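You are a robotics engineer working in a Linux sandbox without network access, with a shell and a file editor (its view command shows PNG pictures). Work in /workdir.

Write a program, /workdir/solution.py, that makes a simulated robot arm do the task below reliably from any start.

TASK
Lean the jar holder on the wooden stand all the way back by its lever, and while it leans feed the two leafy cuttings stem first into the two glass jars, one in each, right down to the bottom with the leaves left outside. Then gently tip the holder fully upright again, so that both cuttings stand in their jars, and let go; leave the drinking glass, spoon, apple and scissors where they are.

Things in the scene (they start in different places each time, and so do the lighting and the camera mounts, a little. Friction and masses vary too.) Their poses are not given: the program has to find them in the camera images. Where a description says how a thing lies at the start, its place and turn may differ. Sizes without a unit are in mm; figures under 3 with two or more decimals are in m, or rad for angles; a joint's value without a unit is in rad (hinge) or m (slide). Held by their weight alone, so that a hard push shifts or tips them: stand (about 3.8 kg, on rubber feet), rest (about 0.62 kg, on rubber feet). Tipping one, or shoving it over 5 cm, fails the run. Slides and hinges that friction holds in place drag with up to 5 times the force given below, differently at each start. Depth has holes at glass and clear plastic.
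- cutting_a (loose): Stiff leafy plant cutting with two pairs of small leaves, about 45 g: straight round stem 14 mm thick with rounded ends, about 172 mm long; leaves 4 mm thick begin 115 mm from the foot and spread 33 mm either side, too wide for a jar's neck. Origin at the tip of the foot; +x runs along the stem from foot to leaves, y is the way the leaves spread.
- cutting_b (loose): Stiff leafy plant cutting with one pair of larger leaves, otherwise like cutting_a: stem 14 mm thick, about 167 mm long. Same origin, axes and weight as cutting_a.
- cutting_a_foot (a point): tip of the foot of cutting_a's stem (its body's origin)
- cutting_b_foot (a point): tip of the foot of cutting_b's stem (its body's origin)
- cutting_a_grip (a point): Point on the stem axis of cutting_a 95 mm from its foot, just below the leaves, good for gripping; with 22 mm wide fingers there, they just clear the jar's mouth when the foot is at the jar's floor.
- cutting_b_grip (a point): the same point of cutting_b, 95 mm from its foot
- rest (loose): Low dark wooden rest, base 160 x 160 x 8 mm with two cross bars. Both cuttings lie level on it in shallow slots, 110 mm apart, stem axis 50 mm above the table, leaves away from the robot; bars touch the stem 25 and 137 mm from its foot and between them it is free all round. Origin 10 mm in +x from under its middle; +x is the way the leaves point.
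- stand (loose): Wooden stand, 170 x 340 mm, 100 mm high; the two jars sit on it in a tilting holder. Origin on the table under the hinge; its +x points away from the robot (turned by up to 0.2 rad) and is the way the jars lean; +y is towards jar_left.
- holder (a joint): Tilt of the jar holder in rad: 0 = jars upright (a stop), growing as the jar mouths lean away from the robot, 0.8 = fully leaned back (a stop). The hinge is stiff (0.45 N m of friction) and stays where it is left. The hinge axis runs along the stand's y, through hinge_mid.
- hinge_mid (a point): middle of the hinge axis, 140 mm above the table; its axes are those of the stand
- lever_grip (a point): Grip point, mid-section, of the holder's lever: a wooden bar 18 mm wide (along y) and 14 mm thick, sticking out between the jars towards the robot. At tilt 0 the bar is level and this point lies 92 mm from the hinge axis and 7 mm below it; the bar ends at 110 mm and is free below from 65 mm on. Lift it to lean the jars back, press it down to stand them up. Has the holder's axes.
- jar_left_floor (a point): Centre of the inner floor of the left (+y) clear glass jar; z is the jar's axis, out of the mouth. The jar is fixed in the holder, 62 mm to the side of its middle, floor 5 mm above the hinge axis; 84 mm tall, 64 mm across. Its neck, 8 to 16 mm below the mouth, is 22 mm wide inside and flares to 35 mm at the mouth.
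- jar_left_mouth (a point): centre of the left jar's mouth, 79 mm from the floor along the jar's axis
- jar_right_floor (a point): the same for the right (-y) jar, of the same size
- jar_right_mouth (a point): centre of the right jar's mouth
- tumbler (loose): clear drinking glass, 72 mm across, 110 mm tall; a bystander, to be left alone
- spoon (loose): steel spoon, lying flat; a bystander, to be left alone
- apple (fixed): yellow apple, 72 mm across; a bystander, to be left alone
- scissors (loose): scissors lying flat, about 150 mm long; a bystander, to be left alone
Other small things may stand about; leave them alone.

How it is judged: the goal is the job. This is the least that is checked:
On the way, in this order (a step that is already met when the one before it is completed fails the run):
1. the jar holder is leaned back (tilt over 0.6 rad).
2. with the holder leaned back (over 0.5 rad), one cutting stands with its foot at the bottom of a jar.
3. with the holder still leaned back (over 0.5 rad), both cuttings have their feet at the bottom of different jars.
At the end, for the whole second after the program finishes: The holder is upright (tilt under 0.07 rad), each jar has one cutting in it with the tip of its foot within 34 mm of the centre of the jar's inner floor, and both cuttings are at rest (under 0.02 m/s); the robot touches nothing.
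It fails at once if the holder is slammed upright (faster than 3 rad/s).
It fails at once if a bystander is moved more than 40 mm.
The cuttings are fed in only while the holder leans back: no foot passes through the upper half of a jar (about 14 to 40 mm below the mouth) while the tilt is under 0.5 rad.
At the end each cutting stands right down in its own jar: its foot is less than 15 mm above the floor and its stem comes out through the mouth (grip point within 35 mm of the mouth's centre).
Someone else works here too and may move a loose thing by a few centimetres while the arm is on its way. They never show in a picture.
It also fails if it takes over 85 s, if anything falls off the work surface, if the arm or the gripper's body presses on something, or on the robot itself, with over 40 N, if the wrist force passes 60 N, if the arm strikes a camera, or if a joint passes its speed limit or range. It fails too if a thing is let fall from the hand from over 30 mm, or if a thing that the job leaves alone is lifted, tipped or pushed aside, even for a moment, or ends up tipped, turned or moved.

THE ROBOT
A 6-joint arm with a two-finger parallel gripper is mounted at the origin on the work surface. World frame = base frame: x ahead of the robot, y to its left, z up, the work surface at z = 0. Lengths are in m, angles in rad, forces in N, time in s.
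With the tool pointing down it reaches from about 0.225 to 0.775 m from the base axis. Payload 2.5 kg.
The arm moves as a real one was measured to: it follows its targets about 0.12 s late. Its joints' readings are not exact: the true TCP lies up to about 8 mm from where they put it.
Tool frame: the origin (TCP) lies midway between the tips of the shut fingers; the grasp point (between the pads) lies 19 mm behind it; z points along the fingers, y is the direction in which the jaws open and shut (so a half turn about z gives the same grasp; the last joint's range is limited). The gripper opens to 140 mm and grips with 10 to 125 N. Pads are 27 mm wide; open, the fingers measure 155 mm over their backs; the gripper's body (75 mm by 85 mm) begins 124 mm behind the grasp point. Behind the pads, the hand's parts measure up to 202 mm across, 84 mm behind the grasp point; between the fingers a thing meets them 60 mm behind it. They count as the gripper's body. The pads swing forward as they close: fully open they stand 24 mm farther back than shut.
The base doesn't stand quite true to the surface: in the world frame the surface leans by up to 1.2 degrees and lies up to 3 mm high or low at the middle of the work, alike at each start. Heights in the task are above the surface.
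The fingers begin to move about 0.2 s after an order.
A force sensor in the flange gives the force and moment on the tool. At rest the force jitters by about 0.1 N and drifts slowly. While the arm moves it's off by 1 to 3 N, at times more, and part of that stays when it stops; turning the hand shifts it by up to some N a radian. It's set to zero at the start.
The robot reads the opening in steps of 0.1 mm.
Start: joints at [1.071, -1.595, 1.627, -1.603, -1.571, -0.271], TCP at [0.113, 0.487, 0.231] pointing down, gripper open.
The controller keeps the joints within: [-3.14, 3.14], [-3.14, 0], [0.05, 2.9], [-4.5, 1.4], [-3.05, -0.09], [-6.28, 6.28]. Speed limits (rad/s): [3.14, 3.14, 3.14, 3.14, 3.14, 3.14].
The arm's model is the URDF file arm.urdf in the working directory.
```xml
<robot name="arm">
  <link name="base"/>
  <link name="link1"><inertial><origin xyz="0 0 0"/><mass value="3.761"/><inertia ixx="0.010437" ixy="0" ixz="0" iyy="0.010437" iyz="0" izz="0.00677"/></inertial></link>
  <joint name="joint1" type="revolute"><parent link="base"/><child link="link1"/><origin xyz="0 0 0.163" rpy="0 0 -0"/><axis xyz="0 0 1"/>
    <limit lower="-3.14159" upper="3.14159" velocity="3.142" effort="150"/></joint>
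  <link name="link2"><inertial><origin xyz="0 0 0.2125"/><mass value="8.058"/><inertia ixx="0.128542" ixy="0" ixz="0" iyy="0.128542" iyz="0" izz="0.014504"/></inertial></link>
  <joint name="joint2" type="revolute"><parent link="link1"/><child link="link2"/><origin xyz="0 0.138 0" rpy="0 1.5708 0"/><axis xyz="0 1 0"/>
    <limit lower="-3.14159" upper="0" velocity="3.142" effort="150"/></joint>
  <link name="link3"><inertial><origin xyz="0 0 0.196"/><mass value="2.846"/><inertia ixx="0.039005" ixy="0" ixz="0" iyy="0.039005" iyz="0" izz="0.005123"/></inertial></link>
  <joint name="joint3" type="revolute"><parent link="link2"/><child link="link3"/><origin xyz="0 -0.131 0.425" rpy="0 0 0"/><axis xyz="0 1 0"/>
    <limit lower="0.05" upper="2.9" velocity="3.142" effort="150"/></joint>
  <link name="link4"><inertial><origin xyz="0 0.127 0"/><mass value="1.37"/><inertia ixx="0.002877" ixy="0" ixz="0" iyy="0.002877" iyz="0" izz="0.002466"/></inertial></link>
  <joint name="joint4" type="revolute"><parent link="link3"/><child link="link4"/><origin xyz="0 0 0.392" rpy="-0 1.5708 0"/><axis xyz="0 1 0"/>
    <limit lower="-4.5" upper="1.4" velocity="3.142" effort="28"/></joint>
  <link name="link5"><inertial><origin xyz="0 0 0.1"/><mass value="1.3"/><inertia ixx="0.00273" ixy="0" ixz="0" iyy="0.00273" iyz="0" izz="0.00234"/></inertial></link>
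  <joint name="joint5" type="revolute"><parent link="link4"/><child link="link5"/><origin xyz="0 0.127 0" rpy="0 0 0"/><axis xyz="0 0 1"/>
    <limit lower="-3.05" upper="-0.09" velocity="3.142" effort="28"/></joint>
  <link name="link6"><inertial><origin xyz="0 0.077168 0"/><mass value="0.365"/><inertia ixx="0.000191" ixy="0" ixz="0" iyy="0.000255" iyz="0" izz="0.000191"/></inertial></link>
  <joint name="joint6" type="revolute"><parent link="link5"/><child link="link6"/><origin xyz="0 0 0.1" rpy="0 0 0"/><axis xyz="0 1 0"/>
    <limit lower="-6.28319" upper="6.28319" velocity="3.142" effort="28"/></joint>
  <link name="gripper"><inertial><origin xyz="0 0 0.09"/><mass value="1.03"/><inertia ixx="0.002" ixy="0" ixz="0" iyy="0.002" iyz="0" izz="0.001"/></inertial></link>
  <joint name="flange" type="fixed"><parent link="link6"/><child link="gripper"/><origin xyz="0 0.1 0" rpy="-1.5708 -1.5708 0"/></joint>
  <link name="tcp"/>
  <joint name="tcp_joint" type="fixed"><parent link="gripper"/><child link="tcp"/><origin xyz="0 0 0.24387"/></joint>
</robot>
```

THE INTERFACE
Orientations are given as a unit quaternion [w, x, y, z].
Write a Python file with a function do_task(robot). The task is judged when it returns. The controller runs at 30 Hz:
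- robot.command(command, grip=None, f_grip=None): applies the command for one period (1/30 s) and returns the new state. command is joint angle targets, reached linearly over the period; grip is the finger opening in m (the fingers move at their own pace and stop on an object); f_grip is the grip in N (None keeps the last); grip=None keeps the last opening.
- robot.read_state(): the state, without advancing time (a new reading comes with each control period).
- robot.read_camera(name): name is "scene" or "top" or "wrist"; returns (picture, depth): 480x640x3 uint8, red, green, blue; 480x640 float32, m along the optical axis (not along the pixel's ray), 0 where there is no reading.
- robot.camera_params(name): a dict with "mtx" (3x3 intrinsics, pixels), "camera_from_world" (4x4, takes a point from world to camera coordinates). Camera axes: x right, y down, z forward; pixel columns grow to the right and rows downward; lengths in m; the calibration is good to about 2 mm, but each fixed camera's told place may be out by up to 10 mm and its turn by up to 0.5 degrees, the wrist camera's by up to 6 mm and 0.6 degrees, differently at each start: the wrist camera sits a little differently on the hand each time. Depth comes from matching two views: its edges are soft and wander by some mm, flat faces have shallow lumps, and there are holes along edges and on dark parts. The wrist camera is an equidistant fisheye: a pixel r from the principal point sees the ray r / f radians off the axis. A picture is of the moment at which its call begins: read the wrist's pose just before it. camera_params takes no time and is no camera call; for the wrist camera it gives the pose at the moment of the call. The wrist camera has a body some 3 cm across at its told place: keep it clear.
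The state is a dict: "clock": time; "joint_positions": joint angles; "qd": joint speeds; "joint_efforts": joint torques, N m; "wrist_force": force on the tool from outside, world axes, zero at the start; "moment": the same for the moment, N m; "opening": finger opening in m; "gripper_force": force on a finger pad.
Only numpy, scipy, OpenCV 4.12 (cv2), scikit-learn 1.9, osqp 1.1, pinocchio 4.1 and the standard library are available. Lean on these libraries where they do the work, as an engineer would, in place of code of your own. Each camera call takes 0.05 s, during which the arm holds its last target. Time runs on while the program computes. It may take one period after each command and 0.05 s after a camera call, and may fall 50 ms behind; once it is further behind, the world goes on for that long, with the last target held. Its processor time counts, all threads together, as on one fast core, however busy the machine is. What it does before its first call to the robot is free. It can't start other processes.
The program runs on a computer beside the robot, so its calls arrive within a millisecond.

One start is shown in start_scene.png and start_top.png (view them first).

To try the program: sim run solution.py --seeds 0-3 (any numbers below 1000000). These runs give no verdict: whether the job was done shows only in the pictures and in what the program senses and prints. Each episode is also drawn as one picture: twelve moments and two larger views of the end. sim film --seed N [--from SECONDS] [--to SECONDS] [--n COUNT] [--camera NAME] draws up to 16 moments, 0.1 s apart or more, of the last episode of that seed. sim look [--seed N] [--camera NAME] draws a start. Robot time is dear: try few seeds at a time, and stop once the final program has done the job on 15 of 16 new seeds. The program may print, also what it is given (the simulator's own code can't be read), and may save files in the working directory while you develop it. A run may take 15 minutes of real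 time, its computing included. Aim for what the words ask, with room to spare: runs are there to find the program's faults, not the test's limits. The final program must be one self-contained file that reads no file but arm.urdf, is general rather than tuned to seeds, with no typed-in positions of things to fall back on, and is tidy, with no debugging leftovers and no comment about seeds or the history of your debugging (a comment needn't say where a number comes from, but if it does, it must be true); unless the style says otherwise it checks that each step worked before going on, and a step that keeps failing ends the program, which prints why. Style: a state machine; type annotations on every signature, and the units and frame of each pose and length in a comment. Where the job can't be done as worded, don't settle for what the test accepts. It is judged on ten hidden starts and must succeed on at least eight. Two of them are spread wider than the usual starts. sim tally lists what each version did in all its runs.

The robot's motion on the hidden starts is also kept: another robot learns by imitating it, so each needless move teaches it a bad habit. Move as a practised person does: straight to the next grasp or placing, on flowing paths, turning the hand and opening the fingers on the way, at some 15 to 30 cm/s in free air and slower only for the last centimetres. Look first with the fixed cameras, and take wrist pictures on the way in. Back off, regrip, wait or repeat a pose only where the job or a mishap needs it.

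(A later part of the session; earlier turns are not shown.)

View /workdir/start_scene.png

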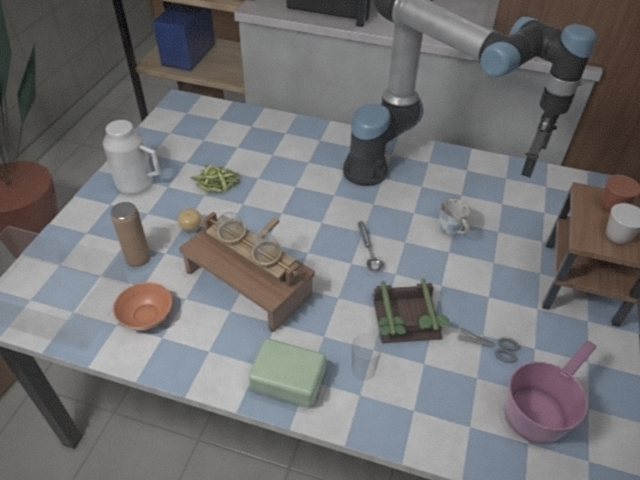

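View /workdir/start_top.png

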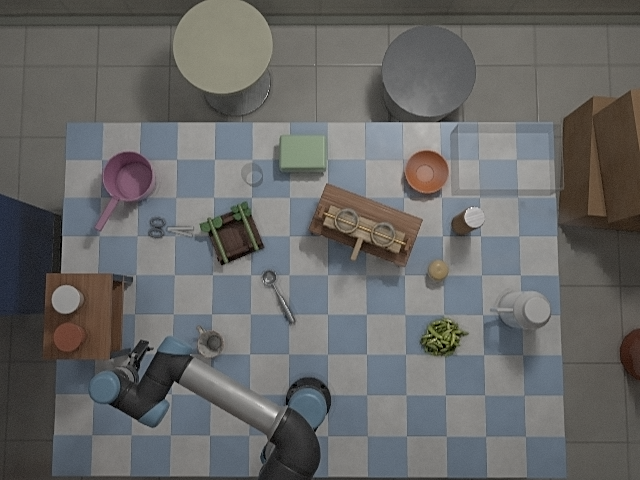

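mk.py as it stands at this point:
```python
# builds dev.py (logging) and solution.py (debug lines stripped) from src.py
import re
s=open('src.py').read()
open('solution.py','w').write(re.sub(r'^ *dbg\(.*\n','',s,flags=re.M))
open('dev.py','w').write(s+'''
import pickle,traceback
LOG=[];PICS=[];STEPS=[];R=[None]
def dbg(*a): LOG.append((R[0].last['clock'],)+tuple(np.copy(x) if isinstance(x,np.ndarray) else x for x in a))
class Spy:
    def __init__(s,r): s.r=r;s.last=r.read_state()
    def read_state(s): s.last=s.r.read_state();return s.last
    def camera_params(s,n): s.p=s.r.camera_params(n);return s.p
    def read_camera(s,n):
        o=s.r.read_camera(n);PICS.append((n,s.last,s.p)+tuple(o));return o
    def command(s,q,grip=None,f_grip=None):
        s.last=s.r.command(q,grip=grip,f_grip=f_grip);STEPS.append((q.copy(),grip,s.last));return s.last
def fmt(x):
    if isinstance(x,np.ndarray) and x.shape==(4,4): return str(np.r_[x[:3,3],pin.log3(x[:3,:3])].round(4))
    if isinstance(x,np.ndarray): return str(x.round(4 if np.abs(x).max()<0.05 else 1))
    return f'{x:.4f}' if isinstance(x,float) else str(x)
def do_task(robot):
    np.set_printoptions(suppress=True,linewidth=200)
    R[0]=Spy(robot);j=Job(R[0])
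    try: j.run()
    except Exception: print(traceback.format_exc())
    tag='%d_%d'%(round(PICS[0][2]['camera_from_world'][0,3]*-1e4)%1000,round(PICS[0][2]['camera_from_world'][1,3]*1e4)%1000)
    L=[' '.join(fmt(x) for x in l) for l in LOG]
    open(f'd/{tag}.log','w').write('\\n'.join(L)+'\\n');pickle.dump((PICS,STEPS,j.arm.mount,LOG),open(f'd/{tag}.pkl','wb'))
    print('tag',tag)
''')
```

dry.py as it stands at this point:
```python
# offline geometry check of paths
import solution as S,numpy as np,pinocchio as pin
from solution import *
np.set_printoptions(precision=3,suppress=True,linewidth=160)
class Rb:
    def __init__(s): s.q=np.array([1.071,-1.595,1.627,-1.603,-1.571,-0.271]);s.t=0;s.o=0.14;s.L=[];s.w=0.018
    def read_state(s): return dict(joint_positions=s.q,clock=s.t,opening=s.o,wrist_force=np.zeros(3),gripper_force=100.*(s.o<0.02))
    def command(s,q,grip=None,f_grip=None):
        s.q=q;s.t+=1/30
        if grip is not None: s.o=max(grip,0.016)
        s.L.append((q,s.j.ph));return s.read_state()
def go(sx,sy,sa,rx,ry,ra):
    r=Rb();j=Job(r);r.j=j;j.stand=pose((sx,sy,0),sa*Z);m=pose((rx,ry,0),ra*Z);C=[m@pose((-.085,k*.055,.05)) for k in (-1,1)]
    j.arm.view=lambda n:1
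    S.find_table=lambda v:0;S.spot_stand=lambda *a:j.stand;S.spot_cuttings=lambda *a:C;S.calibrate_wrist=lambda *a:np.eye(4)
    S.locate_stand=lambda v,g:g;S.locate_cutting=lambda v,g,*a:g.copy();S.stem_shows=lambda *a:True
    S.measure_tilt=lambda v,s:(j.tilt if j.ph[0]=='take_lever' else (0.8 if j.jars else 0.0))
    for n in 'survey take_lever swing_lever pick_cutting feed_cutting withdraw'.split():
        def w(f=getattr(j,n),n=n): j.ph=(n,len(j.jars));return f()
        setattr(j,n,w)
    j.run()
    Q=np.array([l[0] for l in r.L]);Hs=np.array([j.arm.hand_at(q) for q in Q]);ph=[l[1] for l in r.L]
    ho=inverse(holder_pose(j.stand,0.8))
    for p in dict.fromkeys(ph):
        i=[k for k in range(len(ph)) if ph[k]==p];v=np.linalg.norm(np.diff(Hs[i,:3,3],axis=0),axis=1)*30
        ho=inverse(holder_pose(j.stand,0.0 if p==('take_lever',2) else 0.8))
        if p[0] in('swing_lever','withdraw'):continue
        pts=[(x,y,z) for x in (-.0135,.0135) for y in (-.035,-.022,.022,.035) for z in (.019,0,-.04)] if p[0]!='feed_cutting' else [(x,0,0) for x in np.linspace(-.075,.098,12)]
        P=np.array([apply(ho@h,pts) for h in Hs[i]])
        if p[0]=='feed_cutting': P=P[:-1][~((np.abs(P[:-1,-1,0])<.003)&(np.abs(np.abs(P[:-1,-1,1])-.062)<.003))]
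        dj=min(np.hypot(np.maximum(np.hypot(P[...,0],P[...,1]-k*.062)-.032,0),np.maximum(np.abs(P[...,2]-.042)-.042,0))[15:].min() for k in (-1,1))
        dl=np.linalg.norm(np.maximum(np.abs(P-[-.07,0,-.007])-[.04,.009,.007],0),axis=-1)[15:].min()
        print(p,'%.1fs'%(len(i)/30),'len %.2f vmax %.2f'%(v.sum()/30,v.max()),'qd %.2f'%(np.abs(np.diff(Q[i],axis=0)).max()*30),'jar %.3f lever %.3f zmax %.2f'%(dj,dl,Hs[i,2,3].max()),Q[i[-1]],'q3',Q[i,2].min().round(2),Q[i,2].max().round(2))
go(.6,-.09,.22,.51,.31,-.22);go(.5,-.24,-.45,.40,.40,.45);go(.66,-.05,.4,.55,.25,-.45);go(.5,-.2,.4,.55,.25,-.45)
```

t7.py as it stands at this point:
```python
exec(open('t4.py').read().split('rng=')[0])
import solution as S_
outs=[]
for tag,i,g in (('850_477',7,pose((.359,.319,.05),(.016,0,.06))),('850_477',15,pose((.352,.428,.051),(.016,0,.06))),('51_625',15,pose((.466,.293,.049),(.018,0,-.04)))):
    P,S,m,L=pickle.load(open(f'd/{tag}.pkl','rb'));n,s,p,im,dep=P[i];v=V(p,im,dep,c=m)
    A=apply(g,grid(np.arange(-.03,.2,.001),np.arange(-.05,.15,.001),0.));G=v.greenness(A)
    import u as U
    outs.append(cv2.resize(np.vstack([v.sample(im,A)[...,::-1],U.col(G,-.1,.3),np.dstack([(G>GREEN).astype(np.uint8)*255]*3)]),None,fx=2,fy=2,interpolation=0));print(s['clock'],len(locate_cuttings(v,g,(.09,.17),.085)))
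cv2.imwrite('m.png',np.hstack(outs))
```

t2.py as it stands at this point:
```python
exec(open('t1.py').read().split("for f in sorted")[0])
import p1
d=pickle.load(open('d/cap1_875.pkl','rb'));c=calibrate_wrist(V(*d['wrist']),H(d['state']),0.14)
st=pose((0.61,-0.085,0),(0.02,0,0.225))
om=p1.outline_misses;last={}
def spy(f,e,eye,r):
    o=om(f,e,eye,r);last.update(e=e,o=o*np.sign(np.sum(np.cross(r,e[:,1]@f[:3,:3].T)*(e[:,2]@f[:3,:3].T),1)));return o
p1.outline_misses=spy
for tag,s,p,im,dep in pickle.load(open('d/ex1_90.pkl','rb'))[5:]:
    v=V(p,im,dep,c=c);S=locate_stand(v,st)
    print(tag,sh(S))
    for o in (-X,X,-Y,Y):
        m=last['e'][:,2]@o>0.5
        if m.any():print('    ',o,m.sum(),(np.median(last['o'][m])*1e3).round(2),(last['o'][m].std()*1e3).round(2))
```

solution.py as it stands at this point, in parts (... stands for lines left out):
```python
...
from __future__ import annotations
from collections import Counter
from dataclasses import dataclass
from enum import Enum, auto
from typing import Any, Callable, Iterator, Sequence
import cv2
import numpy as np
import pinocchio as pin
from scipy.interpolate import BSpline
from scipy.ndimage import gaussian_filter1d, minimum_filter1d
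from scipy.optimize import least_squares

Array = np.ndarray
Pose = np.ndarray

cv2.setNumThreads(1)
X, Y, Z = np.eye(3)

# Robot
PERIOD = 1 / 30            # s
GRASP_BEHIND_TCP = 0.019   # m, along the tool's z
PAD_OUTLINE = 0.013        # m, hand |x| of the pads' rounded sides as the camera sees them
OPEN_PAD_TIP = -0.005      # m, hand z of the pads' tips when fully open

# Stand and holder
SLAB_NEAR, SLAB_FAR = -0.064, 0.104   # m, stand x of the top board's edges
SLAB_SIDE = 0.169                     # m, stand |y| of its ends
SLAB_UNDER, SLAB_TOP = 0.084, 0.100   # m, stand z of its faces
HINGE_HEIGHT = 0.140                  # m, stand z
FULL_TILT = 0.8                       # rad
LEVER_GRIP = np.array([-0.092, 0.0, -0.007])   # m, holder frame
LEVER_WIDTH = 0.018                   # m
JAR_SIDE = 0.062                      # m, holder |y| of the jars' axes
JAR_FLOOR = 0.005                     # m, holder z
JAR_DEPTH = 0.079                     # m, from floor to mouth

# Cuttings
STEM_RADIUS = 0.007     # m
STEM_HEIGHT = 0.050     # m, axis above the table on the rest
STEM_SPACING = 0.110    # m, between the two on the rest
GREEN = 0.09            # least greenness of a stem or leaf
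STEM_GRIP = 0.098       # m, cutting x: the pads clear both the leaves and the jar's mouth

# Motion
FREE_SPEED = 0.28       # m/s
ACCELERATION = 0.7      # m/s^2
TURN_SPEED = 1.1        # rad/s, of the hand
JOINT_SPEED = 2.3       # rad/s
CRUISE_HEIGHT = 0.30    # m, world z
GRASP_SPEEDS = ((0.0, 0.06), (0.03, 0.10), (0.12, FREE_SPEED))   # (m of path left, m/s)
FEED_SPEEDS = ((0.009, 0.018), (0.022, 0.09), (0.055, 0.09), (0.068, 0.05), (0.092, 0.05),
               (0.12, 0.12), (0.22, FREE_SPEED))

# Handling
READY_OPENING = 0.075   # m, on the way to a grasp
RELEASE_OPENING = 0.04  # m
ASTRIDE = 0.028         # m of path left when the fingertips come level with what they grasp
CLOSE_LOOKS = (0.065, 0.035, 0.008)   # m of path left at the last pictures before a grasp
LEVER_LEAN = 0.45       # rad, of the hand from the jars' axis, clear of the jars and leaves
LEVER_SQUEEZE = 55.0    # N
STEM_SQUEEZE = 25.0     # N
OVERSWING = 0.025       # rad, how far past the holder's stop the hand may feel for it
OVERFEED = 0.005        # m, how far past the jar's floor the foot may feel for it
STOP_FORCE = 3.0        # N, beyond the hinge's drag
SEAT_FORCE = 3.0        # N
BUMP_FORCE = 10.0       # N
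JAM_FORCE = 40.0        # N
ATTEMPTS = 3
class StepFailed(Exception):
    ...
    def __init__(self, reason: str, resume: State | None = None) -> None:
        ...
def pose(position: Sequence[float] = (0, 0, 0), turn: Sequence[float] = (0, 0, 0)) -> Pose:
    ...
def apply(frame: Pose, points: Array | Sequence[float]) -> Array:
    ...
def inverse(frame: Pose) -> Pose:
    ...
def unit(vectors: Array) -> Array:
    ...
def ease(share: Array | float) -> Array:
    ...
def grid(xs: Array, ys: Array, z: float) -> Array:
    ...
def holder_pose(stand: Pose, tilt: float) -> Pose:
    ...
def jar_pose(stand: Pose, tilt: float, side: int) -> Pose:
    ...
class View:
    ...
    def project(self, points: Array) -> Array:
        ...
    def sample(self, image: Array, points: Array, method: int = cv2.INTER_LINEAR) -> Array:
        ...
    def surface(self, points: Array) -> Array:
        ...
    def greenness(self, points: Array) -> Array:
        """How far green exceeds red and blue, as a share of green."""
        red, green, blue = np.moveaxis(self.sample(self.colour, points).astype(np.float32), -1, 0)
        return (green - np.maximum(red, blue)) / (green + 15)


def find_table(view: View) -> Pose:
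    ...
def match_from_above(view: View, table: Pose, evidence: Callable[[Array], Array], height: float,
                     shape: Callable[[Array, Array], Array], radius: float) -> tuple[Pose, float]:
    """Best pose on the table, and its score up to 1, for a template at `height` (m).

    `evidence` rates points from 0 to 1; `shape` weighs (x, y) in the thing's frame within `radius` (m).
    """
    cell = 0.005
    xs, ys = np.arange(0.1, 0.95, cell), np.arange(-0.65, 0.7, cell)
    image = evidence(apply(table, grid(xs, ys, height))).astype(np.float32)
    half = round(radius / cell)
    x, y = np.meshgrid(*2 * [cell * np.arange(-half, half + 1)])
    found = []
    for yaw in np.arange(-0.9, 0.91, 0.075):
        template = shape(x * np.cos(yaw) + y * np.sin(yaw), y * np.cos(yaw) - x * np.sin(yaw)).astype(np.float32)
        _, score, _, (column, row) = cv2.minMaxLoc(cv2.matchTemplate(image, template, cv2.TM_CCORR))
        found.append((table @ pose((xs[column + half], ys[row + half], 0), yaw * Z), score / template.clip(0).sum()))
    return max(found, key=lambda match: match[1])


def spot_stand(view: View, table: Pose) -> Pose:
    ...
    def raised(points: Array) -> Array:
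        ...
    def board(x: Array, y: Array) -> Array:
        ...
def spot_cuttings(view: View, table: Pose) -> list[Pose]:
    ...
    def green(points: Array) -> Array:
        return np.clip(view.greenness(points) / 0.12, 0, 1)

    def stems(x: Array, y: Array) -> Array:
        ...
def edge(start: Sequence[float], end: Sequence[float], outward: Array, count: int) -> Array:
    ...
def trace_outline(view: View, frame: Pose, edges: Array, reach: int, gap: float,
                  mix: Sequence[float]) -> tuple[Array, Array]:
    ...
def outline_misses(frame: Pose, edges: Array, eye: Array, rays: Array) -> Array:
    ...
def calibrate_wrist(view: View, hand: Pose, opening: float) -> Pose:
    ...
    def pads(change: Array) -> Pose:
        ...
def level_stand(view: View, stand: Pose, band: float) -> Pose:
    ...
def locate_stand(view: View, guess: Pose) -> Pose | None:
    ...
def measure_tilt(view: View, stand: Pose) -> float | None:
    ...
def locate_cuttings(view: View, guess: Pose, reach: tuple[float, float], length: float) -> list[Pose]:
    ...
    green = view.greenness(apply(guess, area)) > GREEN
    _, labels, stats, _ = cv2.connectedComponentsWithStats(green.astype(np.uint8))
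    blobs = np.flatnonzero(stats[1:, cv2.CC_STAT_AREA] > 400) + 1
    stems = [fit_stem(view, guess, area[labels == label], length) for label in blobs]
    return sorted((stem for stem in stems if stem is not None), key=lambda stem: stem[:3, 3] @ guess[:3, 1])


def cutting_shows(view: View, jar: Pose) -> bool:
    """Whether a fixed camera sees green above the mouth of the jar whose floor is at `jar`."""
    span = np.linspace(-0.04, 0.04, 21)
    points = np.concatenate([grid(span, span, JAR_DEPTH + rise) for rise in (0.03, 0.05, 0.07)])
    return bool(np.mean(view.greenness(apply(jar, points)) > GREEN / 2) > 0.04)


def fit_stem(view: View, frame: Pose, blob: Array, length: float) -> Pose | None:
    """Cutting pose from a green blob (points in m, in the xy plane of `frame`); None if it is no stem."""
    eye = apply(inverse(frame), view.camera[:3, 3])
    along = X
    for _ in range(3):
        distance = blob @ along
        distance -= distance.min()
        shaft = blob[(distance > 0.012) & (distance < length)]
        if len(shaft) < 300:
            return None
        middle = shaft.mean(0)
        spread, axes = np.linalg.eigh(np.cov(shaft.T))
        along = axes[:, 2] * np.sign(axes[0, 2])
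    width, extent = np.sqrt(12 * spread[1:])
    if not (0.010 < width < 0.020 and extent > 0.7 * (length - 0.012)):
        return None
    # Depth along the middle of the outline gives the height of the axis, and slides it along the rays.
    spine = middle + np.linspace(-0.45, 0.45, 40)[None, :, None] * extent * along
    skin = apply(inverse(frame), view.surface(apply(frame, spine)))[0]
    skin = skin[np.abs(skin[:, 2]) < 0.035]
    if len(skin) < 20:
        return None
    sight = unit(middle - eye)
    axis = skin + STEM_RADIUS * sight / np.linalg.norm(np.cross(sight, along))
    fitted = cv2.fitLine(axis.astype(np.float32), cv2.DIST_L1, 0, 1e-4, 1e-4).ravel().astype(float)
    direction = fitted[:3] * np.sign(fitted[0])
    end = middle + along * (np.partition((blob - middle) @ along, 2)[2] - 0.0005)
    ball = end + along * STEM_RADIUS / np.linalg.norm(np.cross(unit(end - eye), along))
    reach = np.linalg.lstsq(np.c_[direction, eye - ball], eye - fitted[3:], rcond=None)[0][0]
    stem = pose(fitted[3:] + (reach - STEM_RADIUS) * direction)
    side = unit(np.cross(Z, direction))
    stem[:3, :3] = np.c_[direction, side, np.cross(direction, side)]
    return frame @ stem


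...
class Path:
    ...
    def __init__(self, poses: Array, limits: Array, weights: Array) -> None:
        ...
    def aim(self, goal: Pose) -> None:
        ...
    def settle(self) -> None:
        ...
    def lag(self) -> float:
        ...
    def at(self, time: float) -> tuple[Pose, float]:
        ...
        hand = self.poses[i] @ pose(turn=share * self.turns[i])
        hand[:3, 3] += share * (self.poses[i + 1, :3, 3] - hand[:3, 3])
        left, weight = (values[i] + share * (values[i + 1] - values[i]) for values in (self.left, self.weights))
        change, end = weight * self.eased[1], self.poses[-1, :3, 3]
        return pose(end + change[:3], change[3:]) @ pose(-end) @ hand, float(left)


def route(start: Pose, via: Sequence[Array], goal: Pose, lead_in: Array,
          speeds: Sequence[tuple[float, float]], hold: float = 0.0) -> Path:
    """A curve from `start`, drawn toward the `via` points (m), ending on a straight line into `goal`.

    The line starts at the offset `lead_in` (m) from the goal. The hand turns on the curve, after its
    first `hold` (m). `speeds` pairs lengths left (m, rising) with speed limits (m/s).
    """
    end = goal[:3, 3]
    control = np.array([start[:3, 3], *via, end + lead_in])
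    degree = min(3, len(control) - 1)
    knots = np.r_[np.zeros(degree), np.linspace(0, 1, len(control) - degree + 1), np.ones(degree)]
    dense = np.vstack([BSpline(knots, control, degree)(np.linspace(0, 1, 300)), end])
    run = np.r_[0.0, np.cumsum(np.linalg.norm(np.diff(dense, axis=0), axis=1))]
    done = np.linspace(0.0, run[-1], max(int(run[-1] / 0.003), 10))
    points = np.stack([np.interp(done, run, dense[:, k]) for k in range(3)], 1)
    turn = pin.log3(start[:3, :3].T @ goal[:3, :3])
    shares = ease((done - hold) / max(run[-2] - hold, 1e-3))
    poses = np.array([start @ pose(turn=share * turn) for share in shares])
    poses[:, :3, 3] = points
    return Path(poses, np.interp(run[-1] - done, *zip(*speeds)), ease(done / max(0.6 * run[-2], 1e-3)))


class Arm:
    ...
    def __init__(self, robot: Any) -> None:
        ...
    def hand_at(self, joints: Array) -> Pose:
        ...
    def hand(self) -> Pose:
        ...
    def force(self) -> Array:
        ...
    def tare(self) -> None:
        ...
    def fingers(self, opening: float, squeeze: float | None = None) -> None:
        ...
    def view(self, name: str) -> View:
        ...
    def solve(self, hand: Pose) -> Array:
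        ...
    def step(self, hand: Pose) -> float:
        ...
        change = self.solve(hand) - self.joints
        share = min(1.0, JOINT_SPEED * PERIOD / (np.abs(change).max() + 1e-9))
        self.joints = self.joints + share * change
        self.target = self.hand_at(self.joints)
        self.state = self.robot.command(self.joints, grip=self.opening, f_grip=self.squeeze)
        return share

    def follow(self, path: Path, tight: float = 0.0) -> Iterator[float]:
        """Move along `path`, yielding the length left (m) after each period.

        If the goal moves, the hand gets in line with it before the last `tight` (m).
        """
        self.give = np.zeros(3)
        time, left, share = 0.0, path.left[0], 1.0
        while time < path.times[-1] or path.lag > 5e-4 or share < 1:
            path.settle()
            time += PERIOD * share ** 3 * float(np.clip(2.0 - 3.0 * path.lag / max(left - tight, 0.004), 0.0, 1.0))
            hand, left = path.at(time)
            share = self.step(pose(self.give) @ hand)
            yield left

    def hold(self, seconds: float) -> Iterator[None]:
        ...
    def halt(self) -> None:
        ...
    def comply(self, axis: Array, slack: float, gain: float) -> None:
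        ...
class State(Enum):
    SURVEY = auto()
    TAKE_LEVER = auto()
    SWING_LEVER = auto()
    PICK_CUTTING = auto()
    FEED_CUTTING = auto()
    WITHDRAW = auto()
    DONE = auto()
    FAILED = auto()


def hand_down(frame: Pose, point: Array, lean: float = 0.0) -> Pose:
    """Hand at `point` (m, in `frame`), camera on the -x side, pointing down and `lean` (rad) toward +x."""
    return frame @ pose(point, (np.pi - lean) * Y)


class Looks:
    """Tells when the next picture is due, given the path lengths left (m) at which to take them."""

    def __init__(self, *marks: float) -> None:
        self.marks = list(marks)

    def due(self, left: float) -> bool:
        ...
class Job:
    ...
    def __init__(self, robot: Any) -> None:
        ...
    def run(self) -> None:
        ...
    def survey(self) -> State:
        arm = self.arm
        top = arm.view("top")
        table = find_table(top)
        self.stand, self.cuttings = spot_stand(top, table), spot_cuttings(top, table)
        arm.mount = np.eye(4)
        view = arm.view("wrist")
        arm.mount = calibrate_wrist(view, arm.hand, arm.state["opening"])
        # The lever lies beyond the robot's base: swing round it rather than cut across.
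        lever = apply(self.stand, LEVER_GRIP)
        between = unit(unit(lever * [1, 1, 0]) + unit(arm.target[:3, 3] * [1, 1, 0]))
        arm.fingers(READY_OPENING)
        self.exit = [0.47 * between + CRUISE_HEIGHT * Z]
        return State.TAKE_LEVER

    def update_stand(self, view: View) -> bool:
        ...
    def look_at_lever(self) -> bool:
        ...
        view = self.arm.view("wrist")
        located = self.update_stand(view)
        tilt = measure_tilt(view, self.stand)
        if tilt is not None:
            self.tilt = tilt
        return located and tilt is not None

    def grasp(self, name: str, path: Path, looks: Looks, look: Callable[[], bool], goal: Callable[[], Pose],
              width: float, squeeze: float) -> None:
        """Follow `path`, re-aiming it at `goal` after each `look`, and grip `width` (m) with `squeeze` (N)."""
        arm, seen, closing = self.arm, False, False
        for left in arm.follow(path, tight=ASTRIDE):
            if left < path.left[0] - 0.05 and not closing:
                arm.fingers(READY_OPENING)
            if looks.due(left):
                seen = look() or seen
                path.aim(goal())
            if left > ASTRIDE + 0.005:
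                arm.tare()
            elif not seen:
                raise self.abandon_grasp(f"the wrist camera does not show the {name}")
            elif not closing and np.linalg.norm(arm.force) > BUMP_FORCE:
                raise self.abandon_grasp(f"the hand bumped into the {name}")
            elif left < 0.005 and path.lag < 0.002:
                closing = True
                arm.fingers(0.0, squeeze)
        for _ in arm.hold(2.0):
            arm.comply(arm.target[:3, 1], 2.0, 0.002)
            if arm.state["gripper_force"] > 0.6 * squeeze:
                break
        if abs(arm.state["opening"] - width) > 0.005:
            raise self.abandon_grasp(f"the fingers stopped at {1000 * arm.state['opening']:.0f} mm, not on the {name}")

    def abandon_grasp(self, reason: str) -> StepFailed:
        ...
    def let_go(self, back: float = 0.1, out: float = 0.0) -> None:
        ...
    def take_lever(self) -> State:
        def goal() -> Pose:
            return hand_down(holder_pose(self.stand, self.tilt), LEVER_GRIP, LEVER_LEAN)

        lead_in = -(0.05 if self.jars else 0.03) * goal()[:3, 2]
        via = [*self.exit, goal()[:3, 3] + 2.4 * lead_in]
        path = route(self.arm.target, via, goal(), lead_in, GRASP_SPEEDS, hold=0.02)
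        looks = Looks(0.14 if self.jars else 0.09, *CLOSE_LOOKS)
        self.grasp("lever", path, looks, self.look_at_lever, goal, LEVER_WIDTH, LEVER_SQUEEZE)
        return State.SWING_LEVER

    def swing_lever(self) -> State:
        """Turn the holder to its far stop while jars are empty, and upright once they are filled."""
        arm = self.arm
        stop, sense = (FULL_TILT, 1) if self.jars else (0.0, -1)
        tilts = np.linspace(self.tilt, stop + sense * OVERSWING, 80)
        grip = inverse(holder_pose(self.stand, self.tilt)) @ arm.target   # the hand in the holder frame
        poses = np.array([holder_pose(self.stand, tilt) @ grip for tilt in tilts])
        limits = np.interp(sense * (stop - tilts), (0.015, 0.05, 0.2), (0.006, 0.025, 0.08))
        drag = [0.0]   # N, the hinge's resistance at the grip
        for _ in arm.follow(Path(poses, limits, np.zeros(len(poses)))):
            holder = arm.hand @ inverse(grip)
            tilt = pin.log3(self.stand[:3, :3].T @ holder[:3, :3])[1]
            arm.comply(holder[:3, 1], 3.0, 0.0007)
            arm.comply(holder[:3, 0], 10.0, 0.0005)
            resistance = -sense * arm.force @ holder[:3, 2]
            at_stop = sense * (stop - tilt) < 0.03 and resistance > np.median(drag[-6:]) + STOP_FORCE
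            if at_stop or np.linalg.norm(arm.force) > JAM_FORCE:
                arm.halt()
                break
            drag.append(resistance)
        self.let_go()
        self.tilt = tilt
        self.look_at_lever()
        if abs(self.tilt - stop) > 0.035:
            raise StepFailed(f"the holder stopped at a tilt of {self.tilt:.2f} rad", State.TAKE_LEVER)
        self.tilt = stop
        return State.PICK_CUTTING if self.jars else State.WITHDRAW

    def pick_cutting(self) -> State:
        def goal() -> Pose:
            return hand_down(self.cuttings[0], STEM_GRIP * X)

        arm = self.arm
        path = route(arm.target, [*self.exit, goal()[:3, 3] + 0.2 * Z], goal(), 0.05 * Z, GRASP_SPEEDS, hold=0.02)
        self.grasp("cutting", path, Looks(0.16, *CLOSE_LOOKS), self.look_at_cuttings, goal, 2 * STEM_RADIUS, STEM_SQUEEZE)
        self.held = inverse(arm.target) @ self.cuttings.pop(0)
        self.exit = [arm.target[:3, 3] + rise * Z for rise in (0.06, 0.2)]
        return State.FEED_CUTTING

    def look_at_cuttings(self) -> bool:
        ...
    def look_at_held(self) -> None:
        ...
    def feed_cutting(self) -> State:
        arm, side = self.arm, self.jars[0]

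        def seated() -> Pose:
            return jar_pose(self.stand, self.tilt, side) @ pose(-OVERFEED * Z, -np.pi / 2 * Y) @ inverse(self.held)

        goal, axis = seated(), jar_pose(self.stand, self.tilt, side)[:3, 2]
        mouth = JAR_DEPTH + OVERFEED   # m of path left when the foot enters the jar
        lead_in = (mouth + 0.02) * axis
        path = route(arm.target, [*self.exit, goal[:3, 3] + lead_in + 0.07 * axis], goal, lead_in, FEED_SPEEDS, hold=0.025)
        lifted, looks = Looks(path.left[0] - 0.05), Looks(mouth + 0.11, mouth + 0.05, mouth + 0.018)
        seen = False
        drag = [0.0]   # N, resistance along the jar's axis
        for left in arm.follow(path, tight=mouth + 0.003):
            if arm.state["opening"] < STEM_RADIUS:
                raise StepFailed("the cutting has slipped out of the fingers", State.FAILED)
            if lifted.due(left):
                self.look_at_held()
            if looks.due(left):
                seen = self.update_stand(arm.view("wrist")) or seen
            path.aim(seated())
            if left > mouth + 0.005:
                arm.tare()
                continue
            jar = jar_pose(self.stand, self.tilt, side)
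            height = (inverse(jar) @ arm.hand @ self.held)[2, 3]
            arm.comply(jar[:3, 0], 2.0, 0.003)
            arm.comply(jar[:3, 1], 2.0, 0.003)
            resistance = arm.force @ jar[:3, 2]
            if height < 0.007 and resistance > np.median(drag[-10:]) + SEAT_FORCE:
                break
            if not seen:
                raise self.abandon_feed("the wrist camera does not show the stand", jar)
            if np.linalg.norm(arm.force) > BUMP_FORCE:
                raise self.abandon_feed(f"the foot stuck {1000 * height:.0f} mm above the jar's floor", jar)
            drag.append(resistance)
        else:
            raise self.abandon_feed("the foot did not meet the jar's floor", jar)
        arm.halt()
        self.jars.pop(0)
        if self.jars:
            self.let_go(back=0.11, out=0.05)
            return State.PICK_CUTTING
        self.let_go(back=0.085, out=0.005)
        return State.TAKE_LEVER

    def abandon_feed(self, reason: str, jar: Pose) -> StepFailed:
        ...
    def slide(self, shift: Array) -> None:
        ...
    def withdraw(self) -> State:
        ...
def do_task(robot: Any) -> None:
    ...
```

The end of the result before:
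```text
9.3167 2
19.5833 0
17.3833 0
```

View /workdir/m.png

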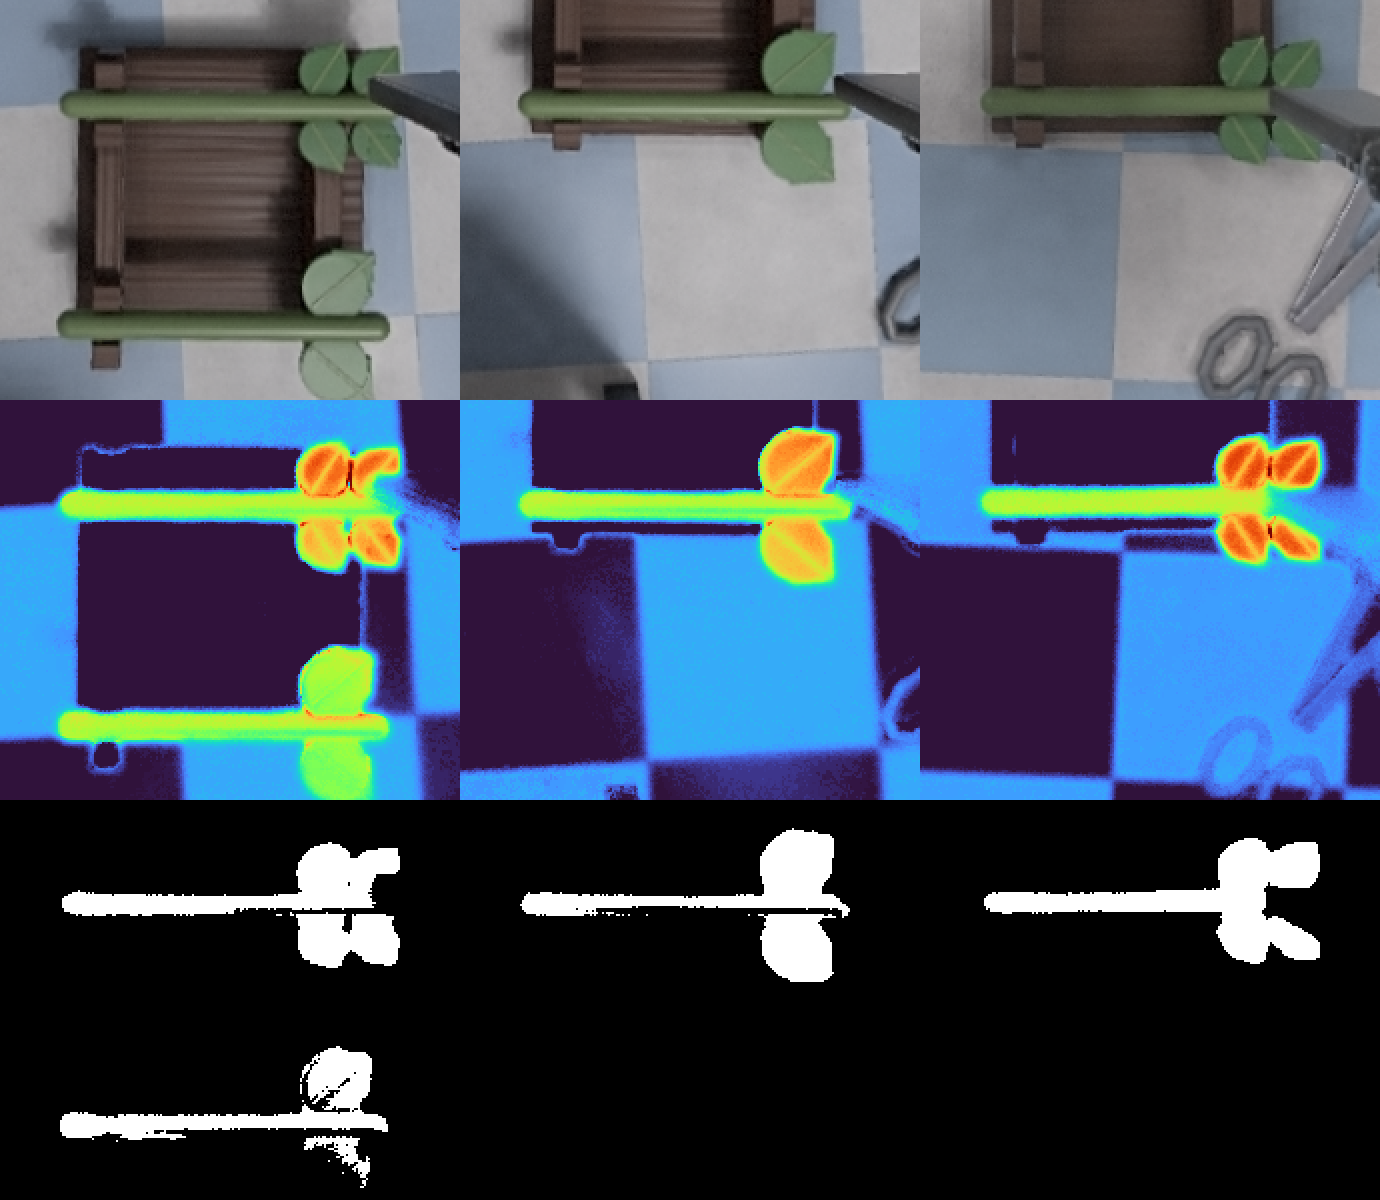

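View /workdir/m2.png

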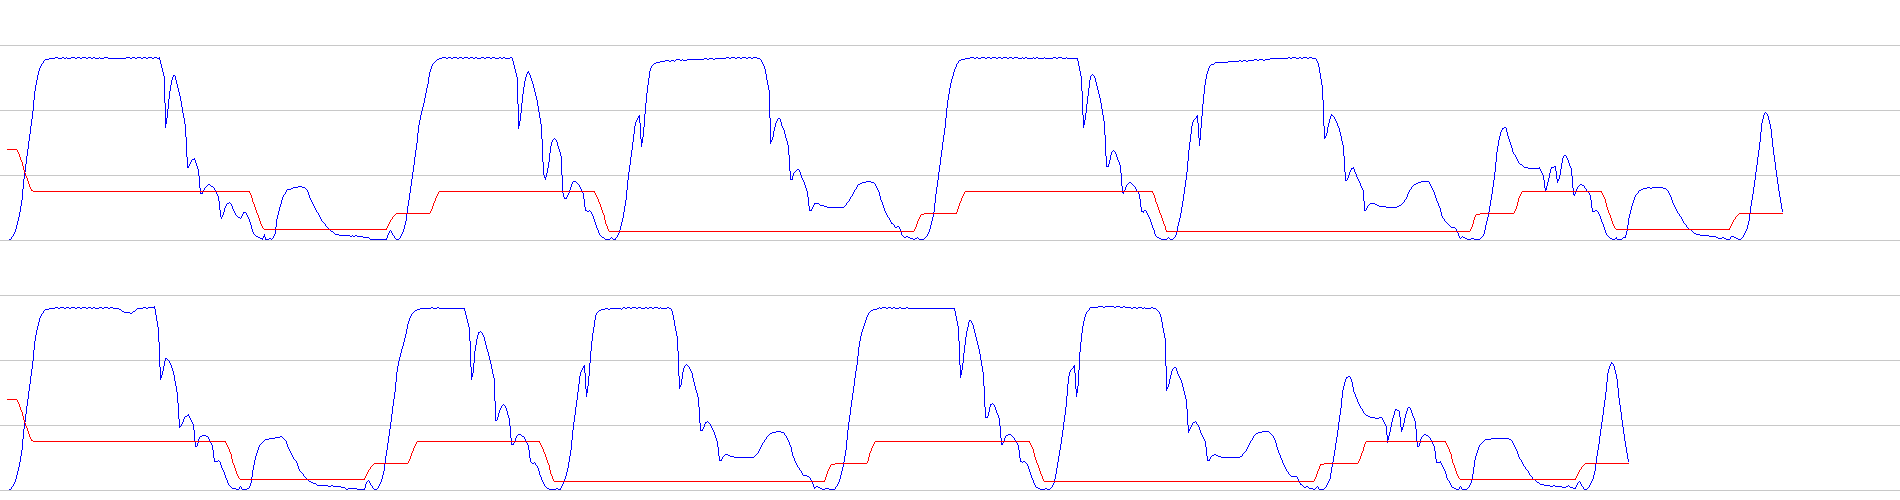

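```bash
cd /workdir; python3 - <<'E'
exec(open('ed.py').read())
rep('''"""How far green exceeds red and blue, as a share of green."""''','''"""How far green exceeds a blend of red and blue, as a share of green; warm or cool light cancels."""''')
rep("(green - np.maximum(red, blue)) / (green + 15)","(green - 0.6 * red - 0.4 * blue) / (green + 15)")
rep("view.greenness(points) / 0.12","view.greenness(points) / (2 * GREEN)")
rep("GREEN = 0.09            # least greenness of a stem or leaf\n","")
rep("\n# Motion\n","GREEN = 0.085           # least greenness of a stem or leaf\n\n# Motion\n")
rep("np.arange(0.1, 0.95, cell), np.arange(-0.65, 0.7, cell)","np.arange(0.1, 1.02, cell), np.arange(-0.7, 0.7, cell)")
between("def cutting_shows","def fit_stem",'''def cutting_shows(view: View, jar: Pose) -> bool:
    """Whether a fixed camera's depth shows something standing out of the jar whose floor is at `jar`."""
    span = np.linspace(-0.05, 0.05, 26)
    points = np.concatenate([grid(span, span, JAR_DEPTH + rise) for rise in (0.04, 0.06, 0.08)])
    found = apply(inverse(jar), view.surface(apply(jar, points)))
    return bool(np.mean((np.hypot(found[..., 0], found[..., 1]) < 0.06) & (found[..., 2] > JAR_DEPTH)) > 0.02)


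''')
between("    def follow(","    def hold(",'''    def follow(self, path: Path, tight: float = 0.0, looks: Sequence[Look] = ()) -> Iterator[float]:
        """Move along `path`, yielding the length left (m) after each period.

        If the goal moves, the hand gets in line with it before the last `tight` (m). The target stands
        still during each of the `looks`, so it hurries just before and after to keep the hand flowing.
        """
        self.give = np.zeros(3)
        looks = sorted(looks, key=lambda look: look[0])
        time, left, share, owed = 0.0, path.left[0], 1.0, 0.0
        while time < path.times[-1] or path.lag > 5e-4 or share < 1:
            look = None
            while looks and left <= looks[-1][0]:
                look = looks.pop()[1]
            hurry = CAMERA_TIME / 2 if look else 0.0
            path.settle()
            pace = share ** 3 * np.clip(2.0 - 3.0 * path.lag / max(left - tight, 0.004), 0.0, 1.0)
            time += pace * (PERIOD + hurry + owed)
            owed = hurry
            hand, left = path.at(time)
            share = self.step(pose(self.give) @ hand)
            if look:
                look()
            yield left

''')
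rep("Pose = np.ndarray\n","Pose = np.ndarray\nLook = tuple[float, Callable[[], None]]   # path length left (m) at which to take a picture, and how\n")
rep("GRASP_BEHIND_TCP =","CAMERA_TIME = 0.05         # s\nGRASP_BEHIND_TCP =")
between("class Looks","class Job","")
between("    def grasp(","            if left > ASTRIDE",'''    def grasp(self, name: str, path: Path, goal: Callable[[], Pose], observe: Callable[[], bool],
              first_look: float, width: float, squeeze: float) -> None:
        """Follow `path` and grip a thing `width` (m) thick with `squeeze` (N).

        From `first_look` (m) before the end, `observe` takes pictures and the path is re-aimed at `goal`.
        """
        arm, seen, closing = self.arm, False, False

        def look() -> None:
            nonlocal seen
            seen = observe() or seen
            path.aim(goal())

        for left in arm.follow(path, ASTRIDE, [(mark, look) for mark in (first_look, *CLOSE_LOOKS)]):
            if left < path.left[0] - 0.05 and not closing:
                arm.fingers(READY_OPENING)
''')
between('''        def goal() -> Pose:
            return hand_down(holder''','''        return State.SWING_LEVER''','''        # Leaning the hand back keeps it clear of jars and leaves; near the base the arm has less room for that.
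        lean = float(np.interp(np.linalg.norm(self.stand[:2, 3]), (0.42, 0.52), (0.2, 0.45)))

        def goal() -> Pose:
            return hand_down(holder_pose(self.stand, self.tilt), LEVER_GRIP, lean)

        lead, first_look = (0.05, 0.15) if self.jars else (0.03, 0.10)
        lead_in = -lead * goal()[:3, 2]
        path = route(self.arm.target, [*self.exit, goal()[:3, 3] + 2.4 * lead_in], goal(), lead_in, GRASP_SPEEDS)
        self.grasp("lever", path, goal, self.look_at_lever, first_look, LEVER_WIDTH, LEVER_SQUEEZE)
''')
between("LEVER_LEAN =","LEVER_SQUEEZE =","")
rep("GRASP_SPEEDS, hold=0.02)","GRASP_SPEEDS)")
rep("FEED_SPEEDS, hold=0.025)","FEED_SPEEDS)")
rep('''lead_in: Array,
          speeds: Sequence[tuple[float, float]], hold: float = 0.0) -> Path:''','''lead_in: Array, speeds: Sequence[tuple[float, float]]) -> Path:''')
rep('''The hand turns on the curve, after its
    first `hold` (m). `speeds` pairs''','''The hand turns on the curve, once it
    is clear of the start. `speeds` pairs''')
rep("ease((done - hold) / max(run[-2] - hold, 1e-3))","ease((done - TURN_AFTER) / max(run[-2] - TURN_AFTER, 1e-3))")
rep("JOINT_SPEED =","TURN_AFTER = 0.02       # m of path before the hand starts to turn\nJOINT_SPEED =")
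rep('''path, Looks(0.16, *CLOSE_LOOKS), self.look_at_cuttings, goal, 2''','''path, goal, self.look_at_cuttings, 0.17, 2''')
rep("(0.065, 0.035, 0.008)","(0.07, 0.04, 0.011)")
between("        lifted, looks = Looks","            if left > mouth + 0.005",'''        seen = False

        def look() -> None:
            nonlocal seen
            seen = self.update_stand(arm.view("wrist")) or seen

        looks = [(path.left[0] - 0.045, self.look_at_held), *((mouth + ahead, look) for ahead in (0.11, 0.055, 0.022))]
        drag = [0.0]   # N, resistance along the jar's axis
        for left in arm.follow(path, mouth + 0.003, looks):
            if arm.state["opening"] < STEM_RADIUS:
                raise StepFailed("the cutting has slipped out of the fingers", State.FAILED)
            path.aim(seated())
''')
rep("(0.015, 0.05, 0.2), (0.006, 0.025, 0.08)","(0.0, 0.04, 0.18), (0.009, 0.025, 0.08)")
rep("OVERSWING = 0.025","OVERSWING = 0.03 ");rep("holder[:3, 0], 10.0, 0.0005","holder[:3, 0], 7.0, 0.0005")
rep("        arm.fingers(READY_OPENING)\n        self.exit = [0.47","        self.exit = [0.47")
rep("        # The lever lies beyond the robot's base: swing round it rather than cut across.\n","        # The hand swings round the robot's base rather than cutting across close to it.\n")
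save()
s=open('mk.py').read()
s=s.replace("    tag='%d_%d'","    import os\n    if os.path.exists('STILL'):\n        for k in range(3):\n            R[0].read_camera('scene')\n            for _ in range(12): R[0].command(j.arm.joints)\n    tag='%d_%d'")
open('mk.py','w').write(s)
s=open('dry.py').read()
s=s.replace("S.locate_cutting=lambda v,g,*a:g.copy();S.stem_shows","S.locate_cuttings=lambda v,g,*a:[g.copy()];S.cutting_shows").replace("s.L=[];","s.L=[];s.n=0;")
s=s.replace("wrist_force=np.zeros(3)","moment=np.zeros(3),wrist_force=s.f()").replace("    def command","""    def f(s):
        j=getattr(s,'j',None)
        if j and getattr(j,'ph',[0])[0]=='feed_cutting' and j.jars:
            J=jar_pose(j.stand,.8,j.jars[0])
            if np.linalg.norm((inverse(J)@j.arm.hand_at(s.q)@j.held)[:3,3])<.001: return J[:3,2]*4
        return np.zeros(3)
    def command""").replace("(-.035,-.022,.022,.035)","(-.046,-.02,.02,.046)")
s=s[:s.index("go(.6,")]+"go(.72,-.28,-.55,.6,.45,.5);go(.72,-.05,.55,.33,.3,-.6);go(.42,-.1,.5,.55,.25,-.6);go(.42,-.28,-.55,.35,.45,.6);go(.45,-.3,.55,.45,.3,0)\n"
open('dry.py','w').write(s)
E
python3 mk.py; python3 dry.py; python3 t7.py; cat > t8.py <<'E'
exec(open('t4.py').read().split('rng=')[0])
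for tag in sys.argv[1:]:
    P,S,m,L=pickle.load(open(f'd/{tag}.pkl','rb'));ref=[l[2] for l in L if l[1]=='stand' and l[2] is not None][-1]
    top=V(*P[0][2:],fish=False);tb=find_table(top);import solution as S_
    mf=S_.match_from_above;sc=[]
    def spy(*a): r=mf(*a);sc.append(round(r[1],2));return r
    S_.match_from_above=spy;st=spot_stand(top,tb);cu=spot_cuttings(top,tb);S_.match_from_above=mf
    C={round(l[0],2):l[2:] for l in L if l[1]=='cutting'};n=[]
    for p in P:
        t=round(p[1]['clock'],2)
        if t in C:
            g=[c for k,c in C.items() if c and abs(k-t)<3][-1][0];r=locate_cuttings(V(*p[2:],c=m),g,(.09,.17),.085);n.append((len(r),*(np.round((inverse(g)@min(r,key=lambda x:np.linalg.norm(x[:3,3]-g[:3,3])))[:3]@[.098,0,0,1]*1e3-[98,0,0],1).tolist() if r else ())))
    v=V(*P[-1][2:],fish=False);span=np.linspace(-.05,.05,26);pts=np.concatenate([grid(span,span,JAR_DEPTH+r) for r in (.04,.06,.08)]);o=[]
    if P[-1][0]=='scene':
      for sd in(-1,1):
        J=jar_pose(ref,0,sd);f=apply(inverse(J),v.surface(apply(J,pts)));o.append(round(np.mean((np.hypot(f[...,0],f[...,1])<.06)&(f[...,2]>JAR_DEPTH)),3))
    print(tag,sc,sh(cu[0])[[0,1,5]],o,'\n   ',n)
d=pickle.load(open('d/cap1_875.pkl','rb'));print('empty',[cutting_shows(V(*d['scene'],fish=False),jar_pose(pose((.615,-.1,-.009),.22*Z),0,k)) for k in(-1,1)])
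E
python3 t8.py 208_491 198_496 850_477 51_625 204_440 376_266
```

```text
PICK_CUTTING failed: the pose is out of the arm's reach.
PICK_CUTTING failed: the pose is out of the arm's reach.
PICK_CUTTING failed: the pose is out of the arm's reach.
Stopped with the job unfinished.
('take_lever', 2) 4.1s len 0.94 vmax 0.49 qd 1.18 jar 0.045 lever 0.011 zmax 0.27 [-0.543 -1.339  1.859 -2.54  -1.574 -3.135] q3 1.63 1.93
9.3167 2
19.5833 1
17.3833 1
208_491 [np.float32(0.85), np.float32(0.73)] [ 0.4125  0.2763 -0.3   ] [np.float64(0.062), np.float64(0.076)] 
    [(2, 1.6, 1.2, 0.4), (2, 0.5, 0.8, 0.6), (2, -0.5, 0.5, 0.7), (1, 0.5, 1.0, -0.0), (1, 0.5, 0.2, -0.5), (1, -0.6, -0.0, 0.9)]
198_496 [np.float32(0.86), np.float32(0.71)] [ 0.36    0.2542 -0.    ] [np.float64(0.071), np.float64(0.079)] 
    [(2, 0.3, 0.6, 0.6), (2, -0.5, 0.3, 0.3), (2, -0.5, 0.5, 1.2), (1, 0.5, -0.0, -1.9), (1, -0.5, -0.0, -0.7), (1, -0.5, -0.5, 0.3)]
850_477 [np.float32(0.86), np.float32(0.66)] [ 0.3699  0.3241 -0.    ] [np.float64(0.101), np.float64(0.083)] 
    [(2, 0.6, 2.2, 0.0), (2, 0.5, 1.0, -0.8), (2, 0.5, 0.1, -0.7), (2, -0.5, 0.3, -0.5), (1, -0.5, 2.2, 0.7), (1, -0.5, 0.8, -0.0), (1, -0.5, 0.2, 0.0), (1, -0.5, 0.1, 0.7)]
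51_625 [np.float32(0.85), np.float32(0.73)] [ 0.46    0.1841 -0.    ] [np.float64(0.108), np.float64(0.143)] 
    [(2, 1.6, 0.7, -0.3), (2, 0.5, 0.3, -0.4), (2, 0.5, 0.2, -1.3), (2, -0.5, 0.3, 0.2), (1, 0.5, -0.3, 0.0), (1, -0.5, 0.0, 0.2), (1, -0.5, -0.4, -0.2), (1, -0.5, 0.1, 0.2)]
204_440 [np.float32(0.86), np.float32(0.68)] [ 0.3798  0.1993 -0.    ] [np.float64(0.12), np.float64(0.109)] 
    [(2, 0.5, 1.1, -0.4), (2, 0.4, 0.3, 0.1), (2, 0.5, 0.3, 0.2), (2, 0.5, 0.0, 0.2), (1, 0.5, 1.2, -1.2), (1, -0.5, 0.1, -1.0), (1, -0.4, 0.2, -1.2), (1, -0.5, -0.1, -0.2)]
376_266 [np.float32(0.86), np.float32(0.69)] [ 0.371   0.2811 -0.075 ] [np.float64(0.079), np.float64(0.06)] 
    [(2, 0.5, 1.0, -1.2), (2, 0.5, 0.5, -0.2), (2, -0.5, 0.3, -0.0), (2, -0.5, 0.3, 0.0), (1, 0.5, -0.1, -0.4), (1, -0.5, 0.2, 0.5), (1, -0.5, 0.1, 0.4), (1, -0.5, 0.2, 0.6)]
empty [False, False]
Traceback (most recent call last):
  File "/workdir/dry.py", line 40, in <module>
    go(.72,-.28,-.55,.6,.45,.5);go(.72,-.05,.55,.33,.3,-.6);go(.42,-.1,.5,.55,.25,-.6);go(.42,-.28,-.55,.35,.45,.6);go(.45,-.3,.55,.45,.3,0)
    ~~^^^^^^^^^^^^^^^^^^^^^^^^^
  File "/workdir/dry.py", line 37, in go
    dj=min(np.hypot(np.maximum(np.hypot(P[...,0],P[...,1]-k*.062)-.032,0),np.maximum(np.abs(P[...,2]-.042)-.042,0))[15:].min() for k in (-1,1))
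  File "/workdir/dry.py", line 37, in <genexpr>
    dj=min(np.hypot(np.maximum(np.hypot(P[...,0],P[...,1]-k*.062)-.032,0),np.maximum(np.abs(P[...,2]-.042)-.042,0))[15:].min() for k in (-1,1))
           ~~~~~~~~~~~~~~~~~~~~~~~~~~~~~~~~~~~~~~~~~~~~~~~~~~~~~~~~~~~~~~~~~~~~~~~~~~~~~~~~~~~~~~~~~~~~~~~~~~~~~~~~~~~~~~~~~^^
ValueError: zero-size array to reduction operation minimum which has no identity
```

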